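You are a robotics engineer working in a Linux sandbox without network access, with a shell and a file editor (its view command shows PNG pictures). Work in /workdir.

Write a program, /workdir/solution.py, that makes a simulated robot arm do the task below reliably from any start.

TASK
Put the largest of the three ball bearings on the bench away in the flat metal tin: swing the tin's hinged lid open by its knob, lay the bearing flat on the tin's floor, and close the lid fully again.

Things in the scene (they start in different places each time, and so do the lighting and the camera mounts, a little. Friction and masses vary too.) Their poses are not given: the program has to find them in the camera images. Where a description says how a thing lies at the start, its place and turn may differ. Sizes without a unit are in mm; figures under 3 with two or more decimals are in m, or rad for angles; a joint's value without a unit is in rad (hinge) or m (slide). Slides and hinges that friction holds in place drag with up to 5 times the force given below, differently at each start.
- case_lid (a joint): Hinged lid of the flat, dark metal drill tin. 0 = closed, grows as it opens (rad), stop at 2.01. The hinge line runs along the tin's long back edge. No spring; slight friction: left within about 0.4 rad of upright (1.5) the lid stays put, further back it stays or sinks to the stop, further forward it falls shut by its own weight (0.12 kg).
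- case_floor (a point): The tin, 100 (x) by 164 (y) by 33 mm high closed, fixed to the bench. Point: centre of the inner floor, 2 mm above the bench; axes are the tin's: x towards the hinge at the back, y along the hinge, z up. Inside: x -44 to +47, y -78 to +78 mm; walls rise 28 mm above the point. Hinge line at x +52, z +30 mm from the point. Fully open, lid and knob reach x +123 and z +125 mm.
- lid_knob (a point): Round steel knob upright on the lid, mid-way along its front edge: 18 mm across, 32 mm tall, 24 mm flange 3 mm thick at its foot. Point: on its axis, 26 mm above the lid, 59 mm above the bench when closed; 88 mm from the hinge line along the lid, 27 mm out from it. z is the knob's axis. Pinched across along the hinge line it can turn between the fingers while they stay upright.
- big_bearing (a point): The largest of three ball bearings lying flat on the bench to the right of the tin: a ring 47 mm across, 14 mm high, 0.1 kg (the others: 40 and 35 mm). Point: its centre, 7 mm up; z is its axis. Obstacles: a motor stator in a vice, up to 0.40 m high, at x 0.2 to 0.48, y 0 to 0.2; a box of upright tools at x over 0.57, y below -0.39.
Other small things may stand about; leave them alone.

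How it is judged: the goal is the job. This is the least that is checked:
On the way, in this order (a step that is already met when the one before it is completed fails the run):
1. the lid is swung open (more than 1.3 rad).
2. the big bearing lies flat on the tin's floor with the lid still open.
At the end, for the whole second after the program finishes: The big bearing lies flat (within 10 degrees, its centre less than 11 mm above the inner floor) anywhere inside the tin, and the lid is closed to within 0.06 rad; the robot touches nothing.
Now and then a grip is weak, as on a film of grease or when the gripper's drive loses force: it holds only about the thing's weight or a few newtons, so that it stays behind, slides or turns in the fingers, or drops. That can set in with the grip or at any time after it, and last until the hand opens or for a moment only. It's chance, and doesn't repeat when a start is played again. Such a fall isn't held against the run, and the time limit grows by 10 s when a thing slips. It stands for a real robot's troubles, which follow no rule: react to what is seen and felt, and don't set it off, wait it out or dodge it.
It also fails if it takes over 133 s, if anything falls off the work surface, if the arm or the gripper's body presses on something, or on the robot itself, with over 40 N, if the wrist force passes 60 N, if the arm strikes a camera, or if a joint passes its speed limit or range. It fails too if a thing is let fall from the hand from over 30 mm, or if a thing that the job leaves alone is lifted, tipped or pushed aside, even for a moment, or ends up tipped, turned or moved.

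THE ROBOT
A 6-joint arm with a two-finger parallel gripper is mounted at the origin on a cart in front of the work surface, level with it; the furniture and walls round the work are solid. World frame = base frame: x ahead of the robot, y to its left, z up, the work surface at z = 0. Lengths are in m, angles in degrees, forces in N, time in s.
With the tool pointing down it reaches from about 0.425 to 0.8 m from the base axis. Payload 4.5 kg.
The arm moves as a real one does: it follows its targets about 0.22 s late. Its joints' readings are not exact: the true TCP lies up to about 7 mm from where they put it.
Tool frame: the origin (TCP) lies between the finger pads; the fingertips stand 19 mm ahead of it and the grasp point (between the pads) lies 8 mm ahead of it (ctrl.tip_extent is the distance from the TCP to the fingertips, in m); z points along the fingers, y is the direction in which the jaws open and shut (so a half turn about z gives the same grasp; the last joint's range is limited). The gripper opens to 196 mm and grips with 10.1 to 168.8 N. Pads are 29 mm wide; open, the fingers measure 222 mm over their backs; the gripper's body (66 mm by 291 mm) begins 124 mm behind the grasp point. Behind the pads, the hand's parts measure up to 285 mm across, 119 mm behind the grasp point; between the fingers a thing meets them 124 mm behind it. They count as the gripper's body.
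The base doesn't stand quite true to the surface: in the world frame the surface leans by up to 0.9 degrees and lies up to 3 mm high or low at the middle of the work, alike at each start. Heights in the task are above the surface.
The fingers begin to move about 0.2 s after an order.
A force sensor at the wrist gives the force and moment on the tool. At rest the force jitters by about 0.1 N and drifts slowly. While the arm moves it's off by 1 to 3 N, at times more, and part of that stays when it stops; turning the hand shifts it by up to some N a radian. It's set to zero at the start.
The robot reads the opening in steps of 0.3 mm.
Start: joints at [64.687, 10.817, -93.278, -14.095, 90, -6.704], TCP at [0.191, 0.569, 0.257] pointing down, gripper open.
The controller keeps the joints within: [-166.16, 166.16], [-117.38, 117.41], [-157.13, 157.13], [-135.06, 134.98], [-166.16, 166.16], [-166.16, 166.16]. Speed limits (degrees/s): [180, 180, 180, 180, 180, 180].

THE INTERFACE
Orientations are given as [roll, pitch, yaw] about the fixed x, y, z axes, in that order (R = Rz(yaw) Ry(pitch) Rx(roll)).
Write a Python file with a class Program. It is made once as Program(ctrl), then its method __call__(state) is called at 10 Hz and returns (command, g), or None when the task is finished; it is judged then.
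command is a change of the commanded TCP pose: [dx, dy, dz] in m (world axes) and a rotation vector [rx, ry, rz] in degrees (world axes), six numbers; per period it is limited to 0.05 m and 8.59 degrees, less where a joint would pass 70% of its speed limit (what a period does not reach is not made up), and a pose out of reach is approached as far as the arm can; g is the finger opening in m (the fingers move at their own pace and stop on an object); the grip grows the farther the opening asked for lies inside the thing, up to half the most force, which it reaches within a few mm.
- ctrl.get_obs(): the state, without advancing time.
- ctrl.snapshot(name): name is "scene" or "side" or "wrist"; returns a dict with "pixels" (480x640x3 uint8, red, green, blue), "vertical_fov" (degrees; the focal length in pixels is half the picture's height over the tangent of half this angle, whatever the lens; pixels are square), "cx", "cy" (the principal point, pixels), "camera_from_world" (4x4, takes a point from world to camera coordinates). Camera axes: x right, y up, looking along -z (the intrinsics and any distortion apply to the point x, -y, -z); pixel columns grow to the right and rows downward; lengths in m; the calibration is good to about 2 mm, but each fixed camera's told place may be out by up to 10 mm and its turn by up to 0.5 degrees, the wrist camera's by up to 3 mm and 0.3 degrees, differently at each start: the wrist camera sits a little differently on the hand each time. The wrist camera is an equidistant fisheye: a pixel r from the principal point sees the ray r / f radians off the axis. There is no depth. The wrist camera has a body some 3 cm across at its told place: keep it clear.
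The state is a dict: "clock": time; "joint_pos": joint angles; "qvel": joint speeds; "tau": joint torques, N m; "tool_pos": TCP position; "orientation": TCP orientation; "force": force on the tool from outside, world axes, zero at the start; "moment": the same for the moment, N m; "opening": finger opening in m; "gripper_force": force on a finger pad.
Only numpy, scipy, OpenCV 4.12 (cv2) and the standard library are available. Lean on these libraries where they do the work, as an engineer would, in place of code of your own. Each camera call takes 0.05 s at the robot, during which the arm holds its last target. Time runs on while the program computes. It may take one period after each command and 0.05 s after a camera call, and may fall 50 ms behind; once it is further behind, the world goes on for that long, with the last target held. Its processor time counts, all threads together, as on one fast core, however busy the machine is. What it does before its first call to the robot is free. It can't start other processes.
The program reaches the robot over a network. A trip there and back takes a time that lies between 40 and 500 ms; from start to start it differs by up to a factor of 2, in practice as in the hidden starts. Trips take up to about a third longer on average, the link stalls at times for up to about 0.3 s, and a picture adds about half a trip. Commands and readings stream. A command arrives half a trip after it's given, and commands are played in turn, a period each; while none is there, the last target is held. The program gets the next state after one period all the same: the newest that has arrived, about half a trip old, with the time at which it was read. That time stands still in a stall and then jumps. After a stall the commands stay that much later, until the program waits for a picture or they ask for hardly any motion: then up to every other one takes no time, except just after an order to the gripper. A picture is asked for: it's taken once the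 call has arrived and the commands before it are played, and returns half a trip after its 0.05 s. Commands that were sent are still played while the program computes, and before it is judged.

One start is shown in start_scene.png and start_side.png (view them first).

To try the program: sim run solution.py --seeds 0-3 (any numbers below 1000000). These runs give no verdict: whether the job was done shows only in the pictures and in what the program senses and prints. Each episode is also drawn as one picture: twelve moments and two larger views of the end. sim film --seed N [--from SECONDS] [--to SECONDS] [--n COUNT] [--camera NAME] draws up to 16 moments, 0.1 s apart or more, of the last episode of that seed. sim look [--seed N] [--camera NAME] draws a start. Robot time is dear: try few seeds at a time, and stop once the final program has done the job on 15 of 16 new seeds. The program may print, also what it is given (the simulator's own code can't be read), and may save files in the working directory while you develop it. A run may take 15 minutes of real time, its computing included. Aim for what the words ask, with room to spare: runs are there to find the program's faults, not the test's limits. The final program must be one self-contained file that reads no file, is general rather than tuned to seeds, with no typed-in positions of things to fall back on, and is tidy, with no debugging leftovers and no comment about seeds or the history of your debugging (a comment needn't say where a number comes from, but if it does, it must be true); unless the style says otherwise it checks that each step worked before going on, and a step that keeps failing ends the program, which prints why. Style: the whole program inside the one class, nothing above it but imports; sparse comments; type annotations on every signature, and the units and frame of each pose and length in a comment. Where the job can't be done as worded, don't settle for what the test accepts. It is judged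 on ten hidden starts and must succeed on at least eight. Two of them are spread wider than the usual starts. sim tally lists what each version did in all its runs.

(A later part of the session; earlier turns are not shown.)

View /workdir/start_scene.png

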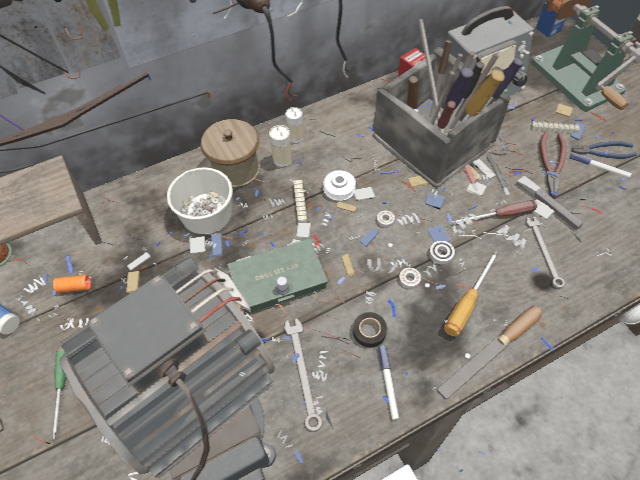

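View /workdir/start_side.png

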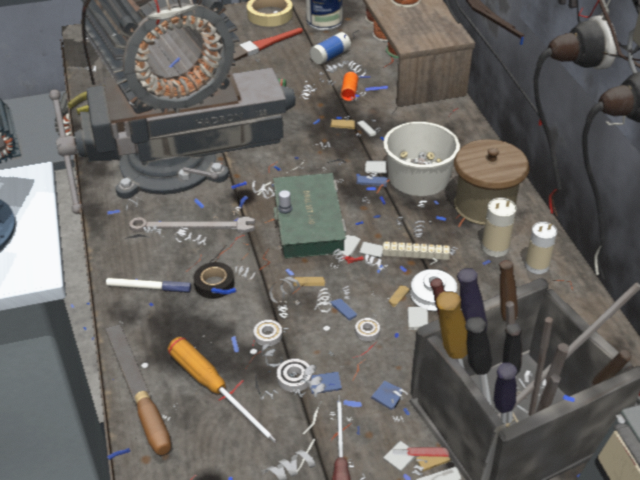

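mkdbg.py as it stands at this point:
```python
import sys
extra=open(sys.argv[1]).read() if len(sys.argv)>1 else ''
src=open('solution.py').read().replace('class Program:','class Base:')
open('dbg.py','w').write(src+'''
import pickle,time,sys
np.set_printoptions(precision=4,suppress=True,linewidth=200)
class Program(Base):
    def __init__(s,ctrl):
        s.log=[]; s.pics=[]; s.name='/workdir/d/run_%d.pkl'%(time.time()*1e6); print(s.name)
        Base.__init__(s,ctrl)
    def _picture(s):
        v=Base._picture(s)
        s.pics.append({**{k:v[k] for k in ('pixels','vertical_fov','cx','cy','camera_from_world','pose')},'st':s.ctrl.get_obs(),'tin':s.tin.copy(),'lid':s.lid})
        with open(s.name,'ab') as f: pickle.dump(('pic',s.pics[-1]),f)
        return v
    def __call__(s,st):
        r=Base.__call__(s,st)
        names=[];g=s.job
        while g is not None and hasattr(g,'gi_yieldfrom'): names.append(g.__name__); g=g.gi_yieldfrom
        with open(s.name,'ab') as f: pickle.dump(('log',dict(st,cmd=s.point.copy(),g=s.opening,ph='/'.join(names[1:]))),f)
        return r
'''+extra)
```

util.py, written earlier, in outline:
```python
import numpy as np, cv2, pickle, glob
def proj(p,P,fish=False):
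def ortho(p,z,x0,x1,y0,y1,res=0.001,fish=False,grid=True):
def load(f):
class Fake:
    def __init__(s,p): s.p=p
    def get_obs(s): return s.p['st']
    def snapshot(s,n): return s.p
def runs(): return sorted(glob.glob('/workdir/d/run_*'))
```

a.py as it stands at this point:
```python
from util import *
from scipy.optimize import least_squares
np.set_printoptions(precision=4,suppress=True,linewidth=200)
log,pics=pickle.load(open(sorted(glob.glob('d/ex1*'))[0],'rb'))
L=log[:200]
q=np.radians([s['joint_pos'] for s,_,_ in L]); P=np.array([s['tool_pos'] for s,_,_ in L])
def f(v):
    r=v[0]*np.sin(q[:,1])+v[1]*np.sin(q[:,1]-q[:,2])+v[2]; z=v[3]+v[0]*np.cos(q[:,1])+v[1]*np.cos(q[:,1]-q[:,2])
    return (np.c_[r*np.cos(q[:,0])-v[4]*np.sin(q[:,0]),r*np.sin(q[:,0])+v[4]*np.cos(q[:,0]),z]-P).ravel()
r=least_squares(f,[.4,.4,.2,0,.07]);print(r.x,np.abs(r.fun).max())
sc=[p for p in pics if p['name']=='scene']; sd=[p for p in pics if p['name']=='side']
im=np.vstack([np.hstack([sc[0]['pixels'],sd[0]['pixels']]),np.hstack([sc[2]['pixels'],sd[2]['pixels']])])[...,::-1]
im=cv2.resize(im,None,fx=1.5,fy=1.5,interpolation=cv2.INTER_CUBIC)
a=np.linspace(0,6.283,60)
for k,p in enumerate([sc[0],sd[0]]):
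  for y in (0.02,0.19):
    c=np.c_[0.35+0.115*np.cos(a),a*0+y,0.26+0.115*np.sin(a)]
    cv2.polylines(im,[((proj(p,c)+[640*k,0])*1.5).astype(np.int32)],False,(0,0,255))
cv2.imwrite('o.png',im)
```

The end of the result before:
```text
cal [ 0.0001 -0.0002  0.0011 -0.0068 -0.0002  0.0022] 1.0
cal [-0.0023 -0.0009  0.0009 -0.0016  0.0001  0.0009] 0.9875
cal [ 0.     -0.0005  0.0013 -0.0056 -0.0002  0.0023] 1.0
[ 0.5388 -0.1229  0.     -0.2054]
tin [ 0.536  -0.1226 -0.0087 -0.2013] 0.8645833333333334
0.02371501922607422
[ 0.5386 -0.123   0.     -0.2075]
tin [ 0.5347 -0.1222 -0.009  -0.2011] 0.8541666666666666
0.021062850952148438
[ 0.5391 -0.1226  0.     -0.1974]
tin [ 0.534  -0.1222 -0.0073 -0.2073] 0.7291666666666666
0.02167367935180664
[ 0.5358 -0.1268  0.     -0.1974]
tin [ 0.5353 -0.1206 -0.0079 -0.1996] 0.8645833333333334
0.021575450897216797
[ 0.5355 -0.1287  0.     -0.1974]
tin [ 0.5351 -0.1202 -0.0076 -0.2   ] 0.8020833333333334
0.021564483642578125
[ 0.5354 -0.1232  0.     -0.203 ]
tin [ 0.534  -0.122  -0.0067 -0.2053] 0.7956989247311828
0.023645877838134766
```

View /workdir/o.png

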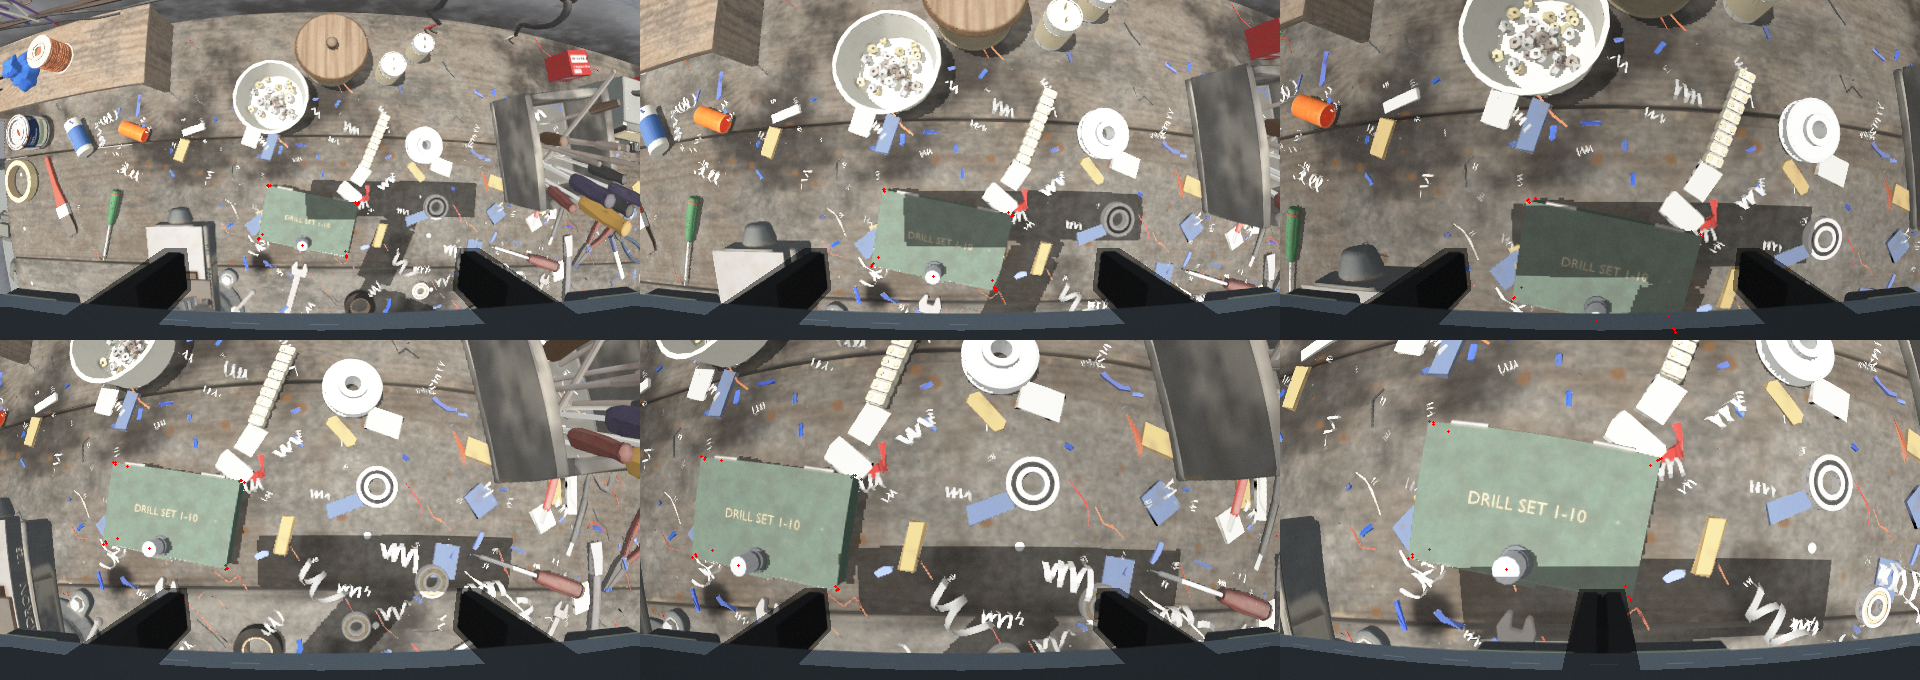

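```bash
cd /workdir; python3 mkdbg.py; sim run dbg.py --seeds 0-1; python3 -c "
from util import *
ims=[]
for f in runs()[-2:]:
    log,pics=load(f); ims+=[p['pixels'][:340,:,::-1] for p in pics[1:]]
    ims+=[ims[0]*0]*(-len(ims)%9)
montage(ims,3)
log,pics=load(runs()[-2])
for s in log:
    if 'set_lid' in s['ph']: print('%.1f'%s['clock'],s['ph'][9:],s['cmd'],s['force'].round(1),'%.4f %.4f %.1f'%(s['g'],s['opening'],s['gripper_force']))
"
```

View /workdir/o.png

```text
seed 0: stopped at 27.59 s: the arm or the gripper's body pressed on something with over 40 N (gripper body/arm wrist3 on stator_c0) (27.59 s)
  peaks (forces smoothed over 0.04 s; joint_speed as a share of its limit): {'wrist_N': 44.99, 'joint_speed': 0.36}
  printed:
    /workdir/d/run_1799219294143154.pkl
    cal [ 0.0001 -0.0002  0.0011 -0.0067 -0.0002  0.0022] 1.0
    tin [ 0.5351 -0.1223 -0.0079 -0.1981] 0.9270833333333334
    tin [ 0.534  -0.123  -0.0055 -0.2014] 0.8125
seed 1: stopped at 8.33 s: the arm or the gripper's body pressed on something with over 40 N (arm wrist1 on stator_c3) (8.33 s)
  peaks (forces smoothed over 0.04 s; joint_speed as a share of its limit): {'wrist_N': 6.72, 'joint_speed': 0.36}
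  printed:
    /workdir/d/run_1799219294146676.pkl
    cal [-0.0023 -0.0008  0.0009 -0.0018  0.0002  0.0008] 0.9875
    tin [ 0.5738 -0.0726 -0.0101  0.1727] 0.9479166666666666
    tin [ 0.573  -0.0737 -0.0049  0.1731] 0.7708333333333334
seed 0 drawn, picture: /workdir/pics/film_6_0.png
seed 1 drawn, picture: /workdir/pics/film_6_1.png
2 run
3.8 _travel/_move/_follow [ 0.4806 -0.2379  0.2375] [ 0.5 -1.4 -0.7] 0.0500 0.1960 0.0
4.3 _travel/_move/_follow [ 0.4822 -0.2318  0.2302] [ 0.9 -0.6  0.1] 0.0500 0.1960 0.0
4.4 _travel/_move/_follow [ 0.4848 -0.2221  0.2186] [ 0.8 -0.6 -0.2] 0.0500 0.1960 0.0
4.5 _travel/_move/_follow [ 0.4882 -0.2095  0.2035] [ 0.9 -0.6 -0.2] 0.0500 0.1960 0.0
4.6 _travel/_move/_follow [ 0.4922 -0.1947  0.1859] [ 0.4 -1.2  0.5] 0.0500 0.1960 0.0
4.7 _travel/_move/_follow [ 0.4964 -0.1789  0.167 ] [ 0.1 -2.   0.5] 0.0500 0.1869 0.0
4.8 _travel/_move/_follow [ 0.5007 -0.1631  0.1481] [-0.3 -2.5  0.9] 0.0500 0.1664 0.0
4.9 _travel/_move/_follow [ 0.5046 -0.1484  0.1305] [ 0.7 -1.9  0.5] 0.0500 0.1444 0.0
5.0 _travel/_move/_follow [ 0.508  -0.1357  0.1154] [ 0.5 -1.7  0.7] 0.0500 0.1225 0.0
5.1 _travel/_move/_follow [ 0.5106 -0.126   0.1038] [ 0.7 -2.2 -0.3] 0.0500 0.1020 0.0
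5.2 _travel/_move/_follow [ 0.5123 -0.1199  0.0965] [ 0.2 -2.7 -0.9] 0.0500 0.0779 0.0
5.3 _travel/_move/_follow [ 0.5128 -0.1178  0.094 ] [ 1.6 -1.9 -0.4] 0.0500 0.0568 0.0
5.4 _look/_wait [ 0.5128 -0.1178  0.094 ] [ 1.3 -0.4 -0.7] 0.0500 0.0507 0.0
5.5 _look/_wait [ 0.5128 -0.1178  0.094 ] [ 0.5 -0.8 -0.7] 0.0500 0.0501 0.0
5.6 _look/_wait [ 0.5128 -0.1178  0.094 ] [ 0.9 -1.  -0.7] 0.0500 0.0501 0.0
5.7 _look/_wait [ 0.5128 -0.1178  0.094 ] [ 2.  -0.5 -1. ] 0.0500 0.0501 0.0
5.8 _move/_follow [ 0.5123 -0.1177  0.0925] [ 1.  -0.8 -1. ] 0.0500 0.0501 0.0
6.3 _move/_follow [ 0.5108 -0.1175  0.0881] [ 0.8 -1.2 -0.7] 0.0500 0.0501 0.0
6.4 _move/_follow [ 0.5085 -0.1172  0.0815] [ 0.9 -1.  -0.6] 0.0500 0.0501 0.0
6.5 _move/_follow [ 0.5058 -0.1168  0.0738] [ 0.8 -1.  -0.5] 0.0500 0.0501 0.0
6.6 _move/_follow [ 0.5031 -0.1164  0.066 ] [ 0.9 -1.1 -0.2] 0.0500 0.0501 0.0
6.7 _move/_follow [ 0.5008 -0.1161  0.0595] [ 1.5 -0.9  0.2] 0.0500 0.0501 0.0
6.8 _move/_follow [ 0.4992 -0.1159  0.0551] [ 0.7 -1.2 -0.2] 0.0500 0.0501 0.0
6.9 _move/_follow [ 0.4987 -0.1158  0.0535] [ 0.8 -0.7  0.4] 0.0500 0.0501 0.0
7.0 _settle [ 0.4987 -0.1158  0.0535] [ 0.7 -1.   0. ] 0.0240 0.0501 0.0
7.1 _settle [ 0.4987 -0.1158  0.0535] [ 0.4 -1.1 -0.2] 0.0240 0.0501 0.0
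7.2 _settle [ 0.4987 -0.1158  0.0535] [ 0.9 -0.5  0.2] 0.0240 0.0501 0.0
7.3 _settle [ 0.4987 -0.1158  0.0535] [ 0.6 -0.7 -1.1] 0.0240 0.0501 0.0
7.4 _settle [ 0.4987 -0.1158  0.0535] [ 0.8 -1.2 -0.8] 0.0240 0.0501 0.0
7.5 _settle [ 0.4987 -0.1158  0.0535] [ 0.9 -1.4 -0.8] 0.0240 0.0425 0.0
7.6 _settle [ 0.4987 -0.1158  0.0535] [ 1.2 -1.1 -0.6] 0.0240 0.0267 0.0
7.7 _settle [ 0.4987 -0.1158  0.0535] [ 1.2 -1.1 -0.5] 0.0240 0.0243 0.0
7.8 _settle [ 0.4987 -0.1158  0.0535] [ 1.2 -1.  -0.6] 0.0240 0.0240 0.0
7.9 _settle [ 0.4987 -0.1158  0.0535] [ 1.3 -0.9 -0.6] 0.0240 0.0240 0.0
8.0 _settle [ 0.4987 -0.1158  0.0535] [ 1.2 -1.1 -0.6] 0.0240 0.0240 0.0
8.1 _settle [ 0.4987 -0.1158  0.0535] [ 1.2 -1.  -0.5] 0.0240 0.0240 0.0
8.2 _settle [ 0.4987 -0.1158  0.0535] [ 1.3 -1.  -0.5] 0.0240 0.0240 0.0
8.3 _settle [ 0.4987 -0.1158  0.0535] [ 1.3 -0.9 -0.5] 0.0240 0.0240 0.0
8.4 _settle [ 0.4987 -0.1158  0.0535] [ 1.3 -1.1 -0.5] 0.0240 0.0240 0.0
8.5 _settle [ 0.4987 -0.1158  0.0535] [ 1.3 -1.  -0.5] 0.0240 0.0240 0.0
8.6 _settle [ 0.4987 -0.1158  0.0535] [ 1.3 -1.1 -0.5] 0.0240 0.0240 0.0
8.7 _settle [ 0.4987 -0.1158  0.0535] [ 1.3 -1.1 -0.6] 0.0240 0.0240 0.0
8.8 _settle [ 0.4987 -0.1158  0.0535] [ 1.4 -1.  -0.5] 0.0240 0.0240 0.0
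8.9 _settle [ 0.4987 -0.1158  0.0535] [ 1.3 -1.1 -0.6] 0.0240 0.0240 0.0
9.0 _look/_wait [ 0.4987 -0.1158  0.0535] [ 1.3 -1.1 -0.5] 0.0240 0.0240 0.0
9.1 _look/_wait [ 0.4987 -0.1158  0.0535] [ 1.2 -1.  -0.5] 0.0240 0.0240 0.0
9.2 _look/_wait [ 0.4987 -0.1158  0.0535] [ 1.2 -1.1 -0.5] 0.0240 0.0240 0.0
9.3 _look/_wait [ 0.4987 -0.1158  0.0535] [ 1.4 -1.  -0.4] 0.0240 0.0240 0.0
9.4 _wait [ 0.4987 -0.1158  0.0535] [ 1.4 -1.1 -0.5] 0.0210 0.0240 0.0
9.9 _wait [ 0.4987 -0.1158  0.0535] [ 1.2 -1.1 -0.5] 0.0210 0.0240 0.0
10.0 _wait [ 0.4987 -0.1158  0.0535] [ 1.2 -1.1 -0.4] 0.0208 0.0240 0.0
10.1 _wait [ 0.4987 -0.1158  0.0535] [ 1.2 -1.1 -0.4] 0.0208 0.0240 0.0
10.2 _wait [ 0.4987 -0.1158  0.0535] [ 1.2 -1.1 -0.5] 0.0206 0.0240 0.0
10.3 _wait [ 0.4987 -0.1158  0.0535] [ 1.3 -1.1 -0.5] 0.0206 0.0217 0.0
10.4 _wait [ 0.4987 -0.1158  0.0535] [ 1.2 -1.1 -0.5] 0.0204 0.0211 0.0
10.5 _wait [ 0.4987 -0.1158  0.0535] [ 1.3 -1.1 -0.4] 0.0204 0.0208 0.0
10.6 _wait [ 0.4987 -0.1158  0.0535] [ 1.3 -1.1 -0.4] 0.0202 0.0208 0.0
10.7 _wait [ 0.4987 -0.1158  0.0535] [ 1.3 -1.1 -0.4] 0.0202 0.0205 0.0
10.8 _wait [ 0.4987 -0.1158  0.0535] [ 1.2 -1.1 -0.4] 0.0200 0.0205 0.0
10.9 _wait [ 0.4987 -0.1158  0.0535] [ 1.2 -1.1 -0.3] 0.0200 0.0205 0.0
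11.0 _wait [ 0.4987 -0.1158  0.0535] [ 1.3 -1.2 -0.4] 0.0198 0.0205 0.0
11.1 _wait [ 0.4987 -0.1158  0.0535] [ 1.3 -1.2 -0.5] 0.0198 0.0202 0.0
11.2 _wait [ 0.4987 -0.1158  0.0535] [ 1.3 -1.1 -0.5] 0.0196 0.0202 0.0
11.3 _wait [ 0.4987 -0.1158  0.0535] [ 1.3 -1.2 -0.5] 0.0196 0.0199 0.0
11.4 _wait [ 0.4987 -0.1158  0.0535] [ 1.2 -1.2 -0.5] 0.0194 0.0199 0.0
11.5 _wait [ 0.4987 -0.1158  0.0535] [ 1.1 -1.1 -0.5] 0.0194 0.0199 0.0
11.6 _wait [ 0.4987 -0.1158  0.0535] [ 1.2 -1.2 -0.5] 0.0192 0.0199 0.0
11.7 _wait [ 0.4987 -0.1158  0.0535] [ 1.3 -1.1 -0.4] 0.0192 0.0196 0.0
11.8 _wait [ 0.4987 -0.1158  0.0535] [ 1.3 -1.1 -0.4] 0.0190 0.0196 0.0
11.9 _wait [ 0.4987 -0.1158  0.0535] [ 1.2 -1.1 -0.5] 0.0190 0.0193 0.0
12.0 _wait [ 0.4987 -0.1158  0.0535] [ 1.2 -1.1 -0.4] 0.0188 0.0193 0.0
12.1 _wait [ 0.4987 -0.1158  0.0535] [ 1.3 -1.1 -0.4] 0.0188 0.0193 0.0
12.2 _wait [ 0.4987 -0.1158  0.0535] [ 1.2 -1.1 -0.5] 0.0186 0.0193 0.0
12.3 _wait [ 0.4987 -0.1158  0.0535] [ 1.2 -1.1 -0.4] 0.0186 0.0190 0.0
12.4 _wait [ 0.4987 -0.1158  0.0535] [ 1.3 -1.1 -0.4] 0.0184 0.0190 0.0
12.5 _wait [ 0.4987 -0.1158  0.0535] [ 1.3 -1.1 -0.4] 0.0184 0.0188 0.0
12.6 _wait [ 0.4987 -0.1158  0.0535] [ 1.2 -1.1 -0.5] 0.0182 0.0188 0.0
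12.7 _wait [ 0.4987 -0.1158  0.0535] [ 1.2 -1.1 -0.5] 0.0182 0.0188 0.0
12.8 _wait [ 0.4987 -0.1158  0.0535] [ 1.2 -1.1 -0.4] 0.0180 0.0188 0.0
12.9 _wait [ 0.4987 -0.1158  0.0535] [ 1.2 -1.1 -0.4] 0.0180 0.0185 0.0
13.0 _wait [ 0.4987 -0.1158  0.0535] [ 1.2 -1.1 -0.4] 0.0178 0.0185 0.0
13.1 _wait [ 0.4987 -0.1158  0.0535] [ 1.3 -1.1 -0.5] 0.0178 0.0182 0.0
13.2 _wait [ 0.4987 -0.1158  0.0535] [ 1.2 -1.1 -0.4] 0.0176 0.0182 0.0
13.3 _wait [ 0.4987 -0.1158  0.0535] [ 1.2 -1.2 -0.4] 0.0176 0.0182 0.0
13.4 _wait [ 0.4987 -0.1158  0.0535] [ 1.3 -1.1 -0.5] 0.0174 0.0179 0.0
13.5 _wait [ 0.4987 -0.1158  0.0535] [ 1.2 -1.1 -0.4] 0.0174 0.0179 0.0
13.6 _wait [ 0.4987 -0.1158  0.0535] [ 1.2 -1.1 -0.4] 0.0172 0.0179 0.0
13.7 _wait [ 0.4987 -0.1158  0.0535] [ 1.3 -1.1 -0.4] 0.0172 0.0176 0.0
13.8 _wait [ 0.4987 -0.1158  0.0535] [ 1.2 -1.1 -0.4] 0.0170 0.0176 0.0
13.9 _wait [ 0.4987 -0.1158  0.0535] [ 1.3 -1.1 -0.5] 0.0170 0.0176 0.0
14.0 _wait [ 0.4987 -0.1158  0.0535] [ 1.2 -1.2 -0.4] 0.0168 0.0173 0.0
14.1 _wait [ 0.4987 -0.1158  0.0535] [ 1.2 -1.1 -0.4] 0.0168 0.0173 0.0
14.2 _wait [ 0.4987 -0.1158  0.0535] [ 1.2 -1.  -0.4] 0.0166 0.0173 0.0
14.3 _wait [ 0.4987 -0.1158  0.0535] [ 1.2 -1.1 -0.4] 0.0166 0.0170 0.0
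14.4 _wait [ 0.4987 -0.1158  0.0535] [ 1.2 -1.1 -0.5] 0.0164 0.0170 0.0
14.5 _wait [ 0.4987 -0.1158  0.0535] [ 1.2 -1.1 -0.4] 0.0164 0.0170 0.0
14.6 _wait [ 0.4987 -0.1158  0.0535] [ 1.2 -1.  -0.5] 0.0162 0.0167 0.0
14.7 _wait [ 0.4987 -0.1158  0.0535] [ 1.2 -1.1 -0.4] 0.0162 0.0167 0.0
14.8 _wait [ 0.4987 -0.1158  0.0535] [ 1.3 -1.1 -0.5] 0.0160 0.0167 0.0
14.9 _wait [ 0.4987 -0.1158  0.0535] [ 1.2 -1.1 -0.5] 0.0160 0.0164 0.0
15.0 _wait [ 0.4987 -0.1158  0.0535] [ 1.3 -1.1 -0.4] 0.0160 0.0164 0.0
15.1 _wait [ 0.4987 -0.1158  0.0535] [ 1.1 -1.  -0.4] 0.0160 0.0161 0.0
15.2 _wait [ 0.4987 -0.1158  0.0535] [ 1.1 -1.1 -0.4] 0.0160 0.0161 0.0
15.3 _wait [ 0.4987 -0.1158  0.0535] [ 1.2 -1.2 -0.4] 0.0160 0.0161 0.0
15.4 _wait [ 0.4987 -0.1158  0.0535] [ 1.1 -1.2 -0.4] 0.0160 0.0161 0.0
15.5 _wait [ 0.4987 -0.1158  0.0535] [ 1.1 -1.1 -0.4] 0.0160 0.0161 0.0
15.6 _wait [ 0.4987 -0.1158  0.0535] [ 1.1 -1.2 -0.3] 0.0160 0.0161 0.0
15.7 _wait [ 0.4987 -0.1158  0.0535] [ 1.1 -1.2 -0.4] 0.0160 0.0161 0.0
15.8 _wait [ 0.4987 -0.1158  0.0535] [ 1.3 -1.1 -0.4] 0.0160 0.0161 0.0
15.9 _wait [ 0.4987 -0.1158  0.0535] [ 1.3 -1.2 -0.4] 0.0160 0.0161 0.0
16.0 _follow [ 0.4988 -0.1158  0.0538] [ 1.2 -1.1 -0.4] 0.0160 0.0161 0.0
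16.1 _follow [ 0.499  -0.1159  0.0545] [ 1.2 -1.2 -0.5] 0.0160 0.0161 0.0
16.2 _follow [ 0.4994 -0.116   0.0556] [ 1.2 -1.2 -0.4] 0.0160 0.0161 0.0
16.3 _follow [ 0.4999 -0.1161  0.0572] [ 1.1 -1.1 -0.4] 0.0160 0.0161 0.0
16.4 _follow [ 0.5006 -0.1162  0.0592] [ 1.2 -1.1 -0.4] 0.0160 0.0161 0.0
16.5 _follow [ 0.5015 -0.1164  0.0616] [ 1.4 -1.2 -0.3] 0.0160 0.0161 0.0
16.6 _follow [ 0.5027 -0.1166  0.0643] [ 1.  -1.  -0.5] 0.0160 0.0161 0.0
16.7 _follow [ 0.5041 -0.1169  0.0674] [ 0.8 -0.9 -0.6] 0.0160 0.0161 0.0
16.8 _follow [ 0.5058 -0.1173  0.0708] [ 0.9 -1.1 -1. ] 0.0160 0.0161 0.0
16.9 _follow [ 0.5079 -0.1177  0.0744] [ 1.1 -1.2 -0.5] 0.0160 0.0161 0.0
17.0 _follow [ 0.5103 -0.1182  0.0782] [ 0.5 -1.4 -0.7] 0.0160 0.0161 0.0
17.1 _follow [ 0.513  -0.1188  0.0821] [ 0.8 -1.2  0.2] 0.0160 0.0161 0.0
17.2 _follow [ 0.5162 -0.1194  0.0861] [ 0.7 -1.1 -0.7] 0.0160 0.0161 0.0
17.3 _follow [ 0.5197 -0.1201  0.0901] [ 0.7 -1.1 -0.7] 0.0160 0.0161 0.0
17.4 _follow [ 0.5236 -0.1209  0.094 ] [ 0.7 -1.6 -0.9] 0.0160 0.0161 0.0
17.5 _follow [ 0.5278 -0.1218  0.0978] [ 0.7 -1.4 -1.2] 0.0160 0.0161 0.0
17.6 _follow [ 0.5324 -0.1227  0.1014] [ 0.5 -1.  -1.3] 0.0160 0.0161 0.0
17.7 _follow [ 0.5373 -0.1237  0.1047] [-0.1 -0.7 -0.8] 0.0160 0.0161 0.0
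17.8 _follow [ 0.5425 -0.1248  0.1078] [ 0.3 -0.9 -0.1] 0.0160 0.0161 0.0
17.9 _follow [ 0.5479 -0.1259  0.1105] [ 0.8 -0.7 -0.8] 0.0160 0.0161 0.0
18.0 _follow [ 0.5535 -0.127   0.1128] [ 0.4 -0.7 -0.4] 0.0160 0.0161 0.0
18.1 _follow [ 0.5591 -0.1282  0.1147] [ 0.9 -0.6 -0.4] 0.0160 0.0161 0.0
18.2 _follow [ 0.5648 -0.1293  0.1163] [-0.  -1.8 -0.9] 0.0160 0.0161 0.0
18.3 _follow [ 0.5705 -0.1305  0.1174] [ 0.7 -1.3 -0.5] 0.0160 0.0161 0.0
18.4 _follow [ 0.5761 -0.1316  0.1182] [ 1.1 -1.   0.3] 0.0160 0.0161 0.0
18.5 _follow [ 0.5816 -0.1327  0.1185] [ 0.8 -1.4 -0.6] 0.0160 0.0161 0.0
18.6 _follow [ 0.5868 -0.1338  0.1186] [ 0.5 -0.8 -0.2] 0.0160 0.0161 0.0
18.7 _follow [ 0.5918 -0.1348  0.1183] [ 0.4 -0.9 -0.5] 0.0160 0.0161 0.0
18.8 _follow [ 0.5965 -0.1358  0.1178] [ 0.9 -1.  -0.1] 0.0160 0.0161 0.0
18.9 _follow [ 0.6009 -0.1367  0.1171] [ 1.3 -1.3 -0.3] 0.0160 0.0161 0.0
19.0 _follow [ 0.6049 -0.1375  0.1163] [ 0.7 -1.4 -0.7] 0.0160 0.0161 0.0
19.1 _follow [ 0.6085 -0.1382  0.1154] [ 0.5 -1.4 -0.8] 0.0160 0.0161 0.0
19.2 _follow [ 0.6117 -0.1389  0.1144] [ 0.1 -1.  -0.2] 0.0160 0.0161 0.0
19.3 _follow [ 0.6145 -0.1395  0.1135] [ 0.4 -1.  -0.6] 0.0160 0.0161 0.0
19.4 _follow [ 0.6169 -0.14    0.1126] [ 0.4 -1.3 -0.9] 0.0160 0.0161 0.0
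19.5 _follow [ 0.6188 -0.1404  0.1118] [ 0.6 -1.1 -0.4] 0.0160 0.0161 0.0
19.6 _follow [ 0.6203 -0.1407  0.1112] [ 1.3 -0.9 -0.2] 0.0160 0.0161 0.0
19.7 _follow [ 0.6214 -0.1409  0.1107] [ 0.7 -1.1 -0.3] 0.0160 0.0161 0.0
19.8 _follow [ 0.622  -0.141   0.1104] [ 0.5 -1.  -0.4] 0.0160 0.0161 0.0
19.9 _follow [ 0.6223 -0.1411  0.1103] [ 0.4 -1.1 -0.6] 0.0160 0.0161 0.0
20.0 _settle [ 0.6223 -0.1411  0.1103] [ 0.7 -1.2 -0.2] 0.0160 0.0161 0.0
20.1 _settle [ 0.6223 -0.1411  0.1103] [ 0.8 -0.7 -0.6] 0.0160 0.0161 0.0
20.2 _settle [ 0.6223 -0.1411  0.1103] [ 0.9 -1.  -0.1] 0.0160 0.0161 0.0
20.3 _settle [ 0.6223 -0.1411  0.1103] [ 0.7 -1.2 -0.4] 0.0160 0.0161 0.0
20.4 _settle [ 0.6223 -0.1411  0.1103] [ 0.8 -1.2 -0.3] 0.0160 0.0161 0.0
20.5 _settle [ 0.6223 -0.1411  0.1103] [ 0.8 -1.2 -0.6] 0.0160 0.0161 0.0
20.6 _settle [ 0.6223 -0.1411  0.1103] [ 0.9 -1.1 -0.4] 0.0160 0.0161 0.0
20.7 _settle [ 0.6223 -0.1411  0.1103] [ 0.9 -1.2 -0.5] 0.0160 0.0161 0.0
20.8 _settle [ 0.6223 -0.1411  0.1103] [ 0.9 -1.2 -0.5] 0.0160 0.0161 0.0
20.9 _settle [ 0.6223 -0.1411  0.1103] [ 0.9 -1.2 -0.4] 0.0160 0.0161 0.0
21.0 _settle [ 0.6223 -0.1411  0.1103] [ 0.9 -1.2 -0.4] 0.0160 0.0161 0.0
21.1 _settle [ 0.6223 -0.1411  0.1103] [ 1.  -1.2 -0.5] 0.0160 0.0161 0.0
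21.2 _settle [ 0.6223 -0.1411  0.1103] [ 0.8 -1.1 -0.4] 0.0160 0.0161 0.0
21.3 _settle [ 0.6223 -0.1411  0.1103] [ 1.  -1.1 -0.5] 0.0160 0.0161 0.0
21.4 _settle [ 0.6223 -0.1411  0.1103] [ 0.9 -1.1 -0.5] 0.0160 0.0161 0.0
21.5 _settle [ 0.6223 -0.1411  0.1103] [ 0.9 -1.1 -0.4] 0.0160 0.0161 0.0
21.6 _settle [ 0.6223 -0.1411  0.1103] [ 1.  -1.2 -0.5] 0.0160 0.0161 0.0
21.7 _settle [ 0.6223 -0.1411  0.1103] [ 1.  -1.1 -0.6] 0.0160 0.0161 0.0
21.8 _settle [ 0.6223 -0.1411  0.1103] [ 1.  -1.1 -0.4] 0.0160 0.0161 0.0
21.9 _settle [ 0.6223 -0.1411  0.1103] [ 0.9 -1.1 -0.6] 0.0160 0.0161 0.0
22.0 _look/_wait [ 0.6223 -0.1411  0.1103] [ 0.9 -1.1 -0.4] 0.0160 0.0161 0.0
22.1 _look/_wait [ 0.6223 -0.1411  0.1103] [ 0.9 -1.1 -0.4] 0.0160 0.0161 0.0
22.2 _look/_wait [ 0.6223 -0.1411  0.1103] [ 1.  -1.  -0.4] 0.0160 0.0161 0.0
22.3 _look/_wait [ 0.6223 -0.1411  0.1103] [ 0.9 -1.2 -0.5] 0.0160 0.0161 0.0
22.4 _wait [ 0.6223 -0.1411  0.1103] [ 1.  -1.1 -0.5] 0.0500 0.0161 0.0
22.9 _wait [ 0.6223 -0.1411  0.1103] [ 1.1 -1.  -0.4] 0.0500 0.0161 0.0
23.0 _wait [ 0.6223 -0.1411  0.1103] [ 1.  -1.  -0.4] 0.0500 0.0161 0.0
23.1 _wait [ 0.6223 -0.1411  0.1103] [ 1.  -1.1 -0.4] 0.0500 0.0161 0.0
23.2 _wait [ 0.6223 -0.1411  0.1103] [ 0.9 -1.1 -0.4] 0.0500 0.0161 0.0
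23.3 _move/_follow [ 0.6231 -0.1412  0.1132] [ 0.9 -1.  -0.5] 0.0500 0.0264 0.0
23.4 _move/_follow [ 0.6255 -0.1417  0.1211] [ 0.9 -1.  -0.5] 0.0500 0.0451 0.0
23.5 _move/_follow [ 0.6288 -0.1424  0.1318] [ 1.  -1.1 -0.4] 0.0500 0.0492 0.0
23.6 _move/_follow [ 0.632  -0.143   0.1426] [ 1.1 -1.  -0.7] 0.0500 0.0498 0.0
23.7 _move/_follow [ 0.6344 -0.1435  0.1504] [ 0.  -1.1 -0.8] 0.0500 0.0501 0.0
23.8 _move/_follow [ 0.6353 -0.1437  0.1533] [ 0.5 -0.8 -1. ] 0.0500 0.0501 0.0
23.9 _look/_wait [ 0.6353 -0.1437  0.1533] [ 0.5 -1.1 -1.3] 0.0500 0.0501 0.0
24.0 _look/_wait [ 0.6353 -0.1437  0.1533] [ 0.9 -1.6 -0.9] 0.0500 0.0501 0.0
24.1 _look/_wait [ 0.6353 -0.1437  0.1533] [ 0.6 -0.9 -1.1] 0.0500 0.0501 0.0
24.1 _look/_wait [ 0.6353 -0.1437  0.1533] [ 0.6 -0.9 -1.1] 0.0500 0.0501 0.0
```

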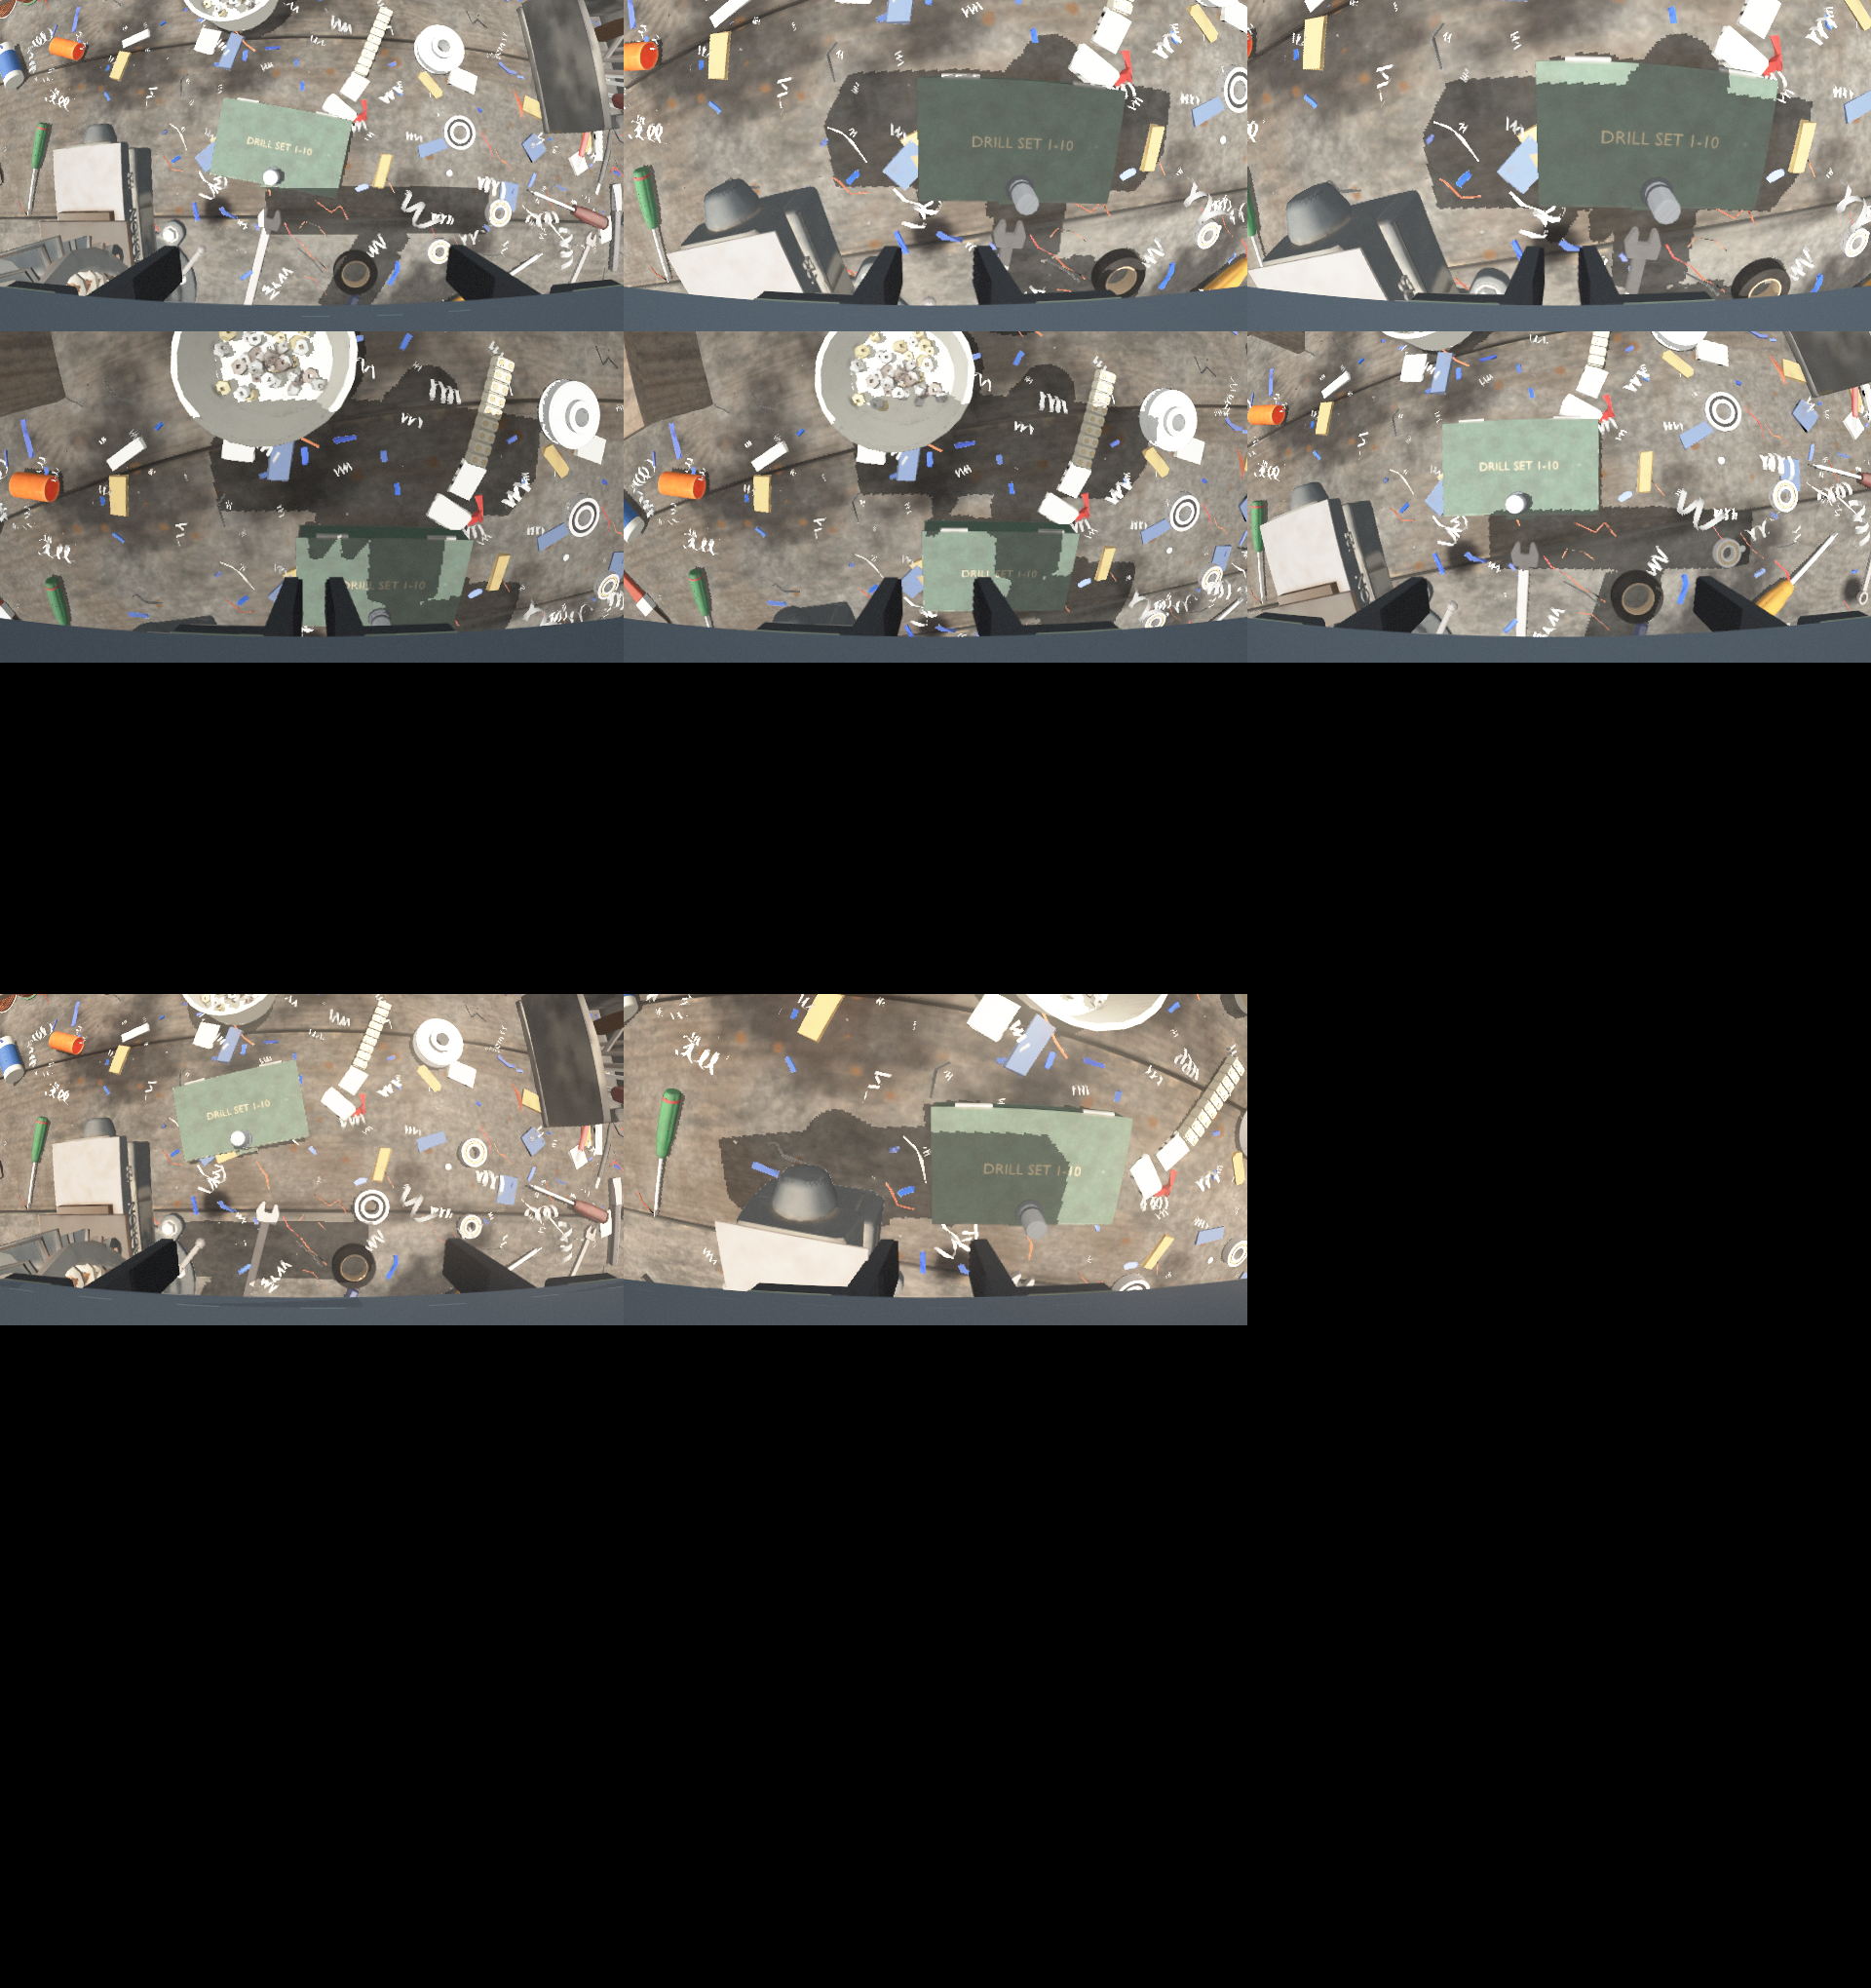

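```bash
cd /workdir; cat > a.py <<'E'
from util import *
from scipy.optimize import least_squares
from scipy.spatial.transform import Rotation as Ro
L=[]
for f in runs()[-2:]:
    log,pics=load(f); L+=[s for s in log if np.abs(s['qvel']).max()<1]
    for s in log[-8:]: print(s['clock'],s['cmd'],s['tool_pos'],s['orientation'],s['joint_pos'],s['force'])
log,pics=pickle.load(open(sorted(glob.glob('d/ex1*'))[0],'rb')); L+=[s for s,_,_ in log if np.abs(s['qvel']).max()<1]
q=np.radians([s['joint_pos'] for s in L]); P=np.array([s['tool_pos'] for s in L]); Z=Ro.from_euler('xyz',[s['orientation'] for s in L],degrees=True).apply([0,0,1])
def f(v):
    a=q[:,1]-q[:,2]; b=a+q[:,3]
    r=v[0]*np.sin(q[:,1])+v[1]*np.sin(a)+v[2]*np.sin(b)+v[6]; z=v[3]+v[0]*np.cos(q[:,1])+v[1]*np.cos(a)+v[2]*np.cos(b)
    return (np.c_[r*np.cos(q[:,0])-v[4]*np.sin(q[:,0]),r*np.sin(q[:,0])+v[4]*np.cos(q[:,0]),z]+v[5]*Z-P).ravel()
r=least_squares(f,[.4,.4,.2,0,.07,.3,0]);print(r.x,np.abs(r.fun).max())
E
python3 a.py; sim film --seed 1 --from 7.6 --to 8.33 --n 4 --camera scene;  sim film --seed 0 --from 26.6 --to 27.6 --n 4 --camera side
```

View /workdir/pics/film_6_1.png

```text
26.375 [ 0.4632 -0.2177  0.1642] [ 0.4349 -0.1444  0.1749] [179.9874   0.3148 -11.5378] [ -27.0975   -5.3526 -126.8015  -31.149    89.9034  -15.5594] [ 0.1713 -1.9902  0.1012]
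26.8583 [ 0.4639 -0.209   0.1631] [ 0.4309 -0.1461  0.1746] [179.9968  -0.0431 -11.5357] [ -27.595    -6.0351 -127.7542  -31.7614   90.0089  -16.0594] [ 0.6684 -1.3759 -0.1888]
26.9167 [ 0.4649 -0.196   0.1615] [ 0.4309 -0.1461  0.1746] [179.9967  -0.0463 -11.5363] [ -27.5991   -6.0407 -127.7608  -31.7656   90.0097  -16.0628] [ 0.7747 -1.3913 -0.1983]
26.9167 [ 0.4661 -0.1806  0.1595] [ 0.4309 -0.1461  0.1746] [179.9967  -0.0463 -11.5363] [ -27.5991   -6.0407 -127.7608  -31.7656   90.0097  -16.0628] [ 0.7747 -1.3913 -0.1983]
27.1417 [ 0.4673 -0.1652  0.1576] [ 0.4308 -0.1459  0.1745] [179.9946  -0.0514 -11.5162] [ -27.5774   -6.0662 -127.8022  -31.7868   90.0091  -16.0612] [ 0.8415 -1.8006 -0.2417]
27.2667 [ 0.4683 -0.1522  0.156 ] [ 0.4308 -0.1445  0.1743] [179.9964  -0.0476 -11.5492] [ -27.4189   -6.1089 -127.8795  -31.8173   90.0095  -15.8696] [ 1.0614 -0.9942 -0.2387]
27.3667 [ 0.4689 -0.1435  0.1549] [ 0.431  -0.1431  0.1742] [179.9935  -0.0541 -11.551 ] [ -27.242    -6.1458 -127.945   -31.853    90.0084  -15.691 ] [ 0.8635 -2.2146 -0.2983]
27.4583 [ 0.4692 -0.1404  0.1545] [ 0.4314 -0.1387  0.1737] [179.993   -0.0583 -11.5602] [ -26.7217   -6.2547 -128.1513  -31.9547   90.0084  -15.1615] [ 0.6051 -2.1736  0.4534]
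7.35 [ 0.543  -0.0786  0.0688] [ 0.5216 -0.0015  0.1016] [179.9924  17.1356   9.8943] [  -5.3292   19.7468 -102.4372  -15.6181   85.5555  -14.5773] [-0.4327  0.0561  0.2808]
7.4417 [ 0.5402 -0.0793  0.0612] [ 0.5216 -0.0015  0.1016] [179.9925  17.1369   9.8956] [  -5.328    19.7481 -102.4366  -15.6175   85.5552  -14.5772] [-0.4483  0.1005  0.3497]
7.5417 [ 0.5382 -0.0798  0.056 ] [ 0.5216 -0.0015  0.1016] [179.9929  17.1384   9.8958] [  -5.3277   19.7498 -102.4364  -15.6175   85.5553  -14.5771] [-0.4318  0.1034  0.3216]
7.6417 [ 0.5376 -0.0799  0.0541] [ 0.5216 -0.0015  0.1013] [179.9915  17.1334   9.8955] [  -5.3277   19.7701 -102.4723  -15.6788   85.5552  -14.5772] [-0.2766  0.0088  0.6204]
7.7583 [ 0.5376 -0.0799  0.0541] [ 0.521  -0.0015  0.0991] [179.975   17.0986   9.8923] [  -5.3276   19.8466 -102.8487  -16.1694   85.5489  -14.577 ] [ 0.0671 -0.4089  1.7218]
7.85 [ 0.5376 -0.0799  0.0541] [ 0.5194 -0.0016  0.0951] [179.9699  17.107    9.8874] [  -5.3517   19.9996 -103.5169  -16.9852   85.5364  -14.5949] [-0.6401  0.7239  0.7581]
7.95 [ 0.5376 -0.0799  0.0541] [ 0.517  -0.0023  0.0886] [179.981   17.1295   9.9057] [  -5.4339   20.2649 -104.5481  -18.2646   85.5129  -14.6896] [0.3755 0.0547 1.0358]
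8.05 [ 0.5376 -0.0799  0.0541] [ 0.5142 -0.0031  0.0812] [179.9906  17.1535   9.9041] [  -5.5368   20.6018 -105.7196  -19.7549   85.4872  -14.785 ] [-1.0865  0.6412 -0.1552]
[ 0.3739  0.3106  0.2245  0.2644  0.0701  0.2986 -0.    ] 3.469446951953614e-16
picture: /workdir/pics/part_0_1.png
picture: /workdir/pics/part_1_0.png
```

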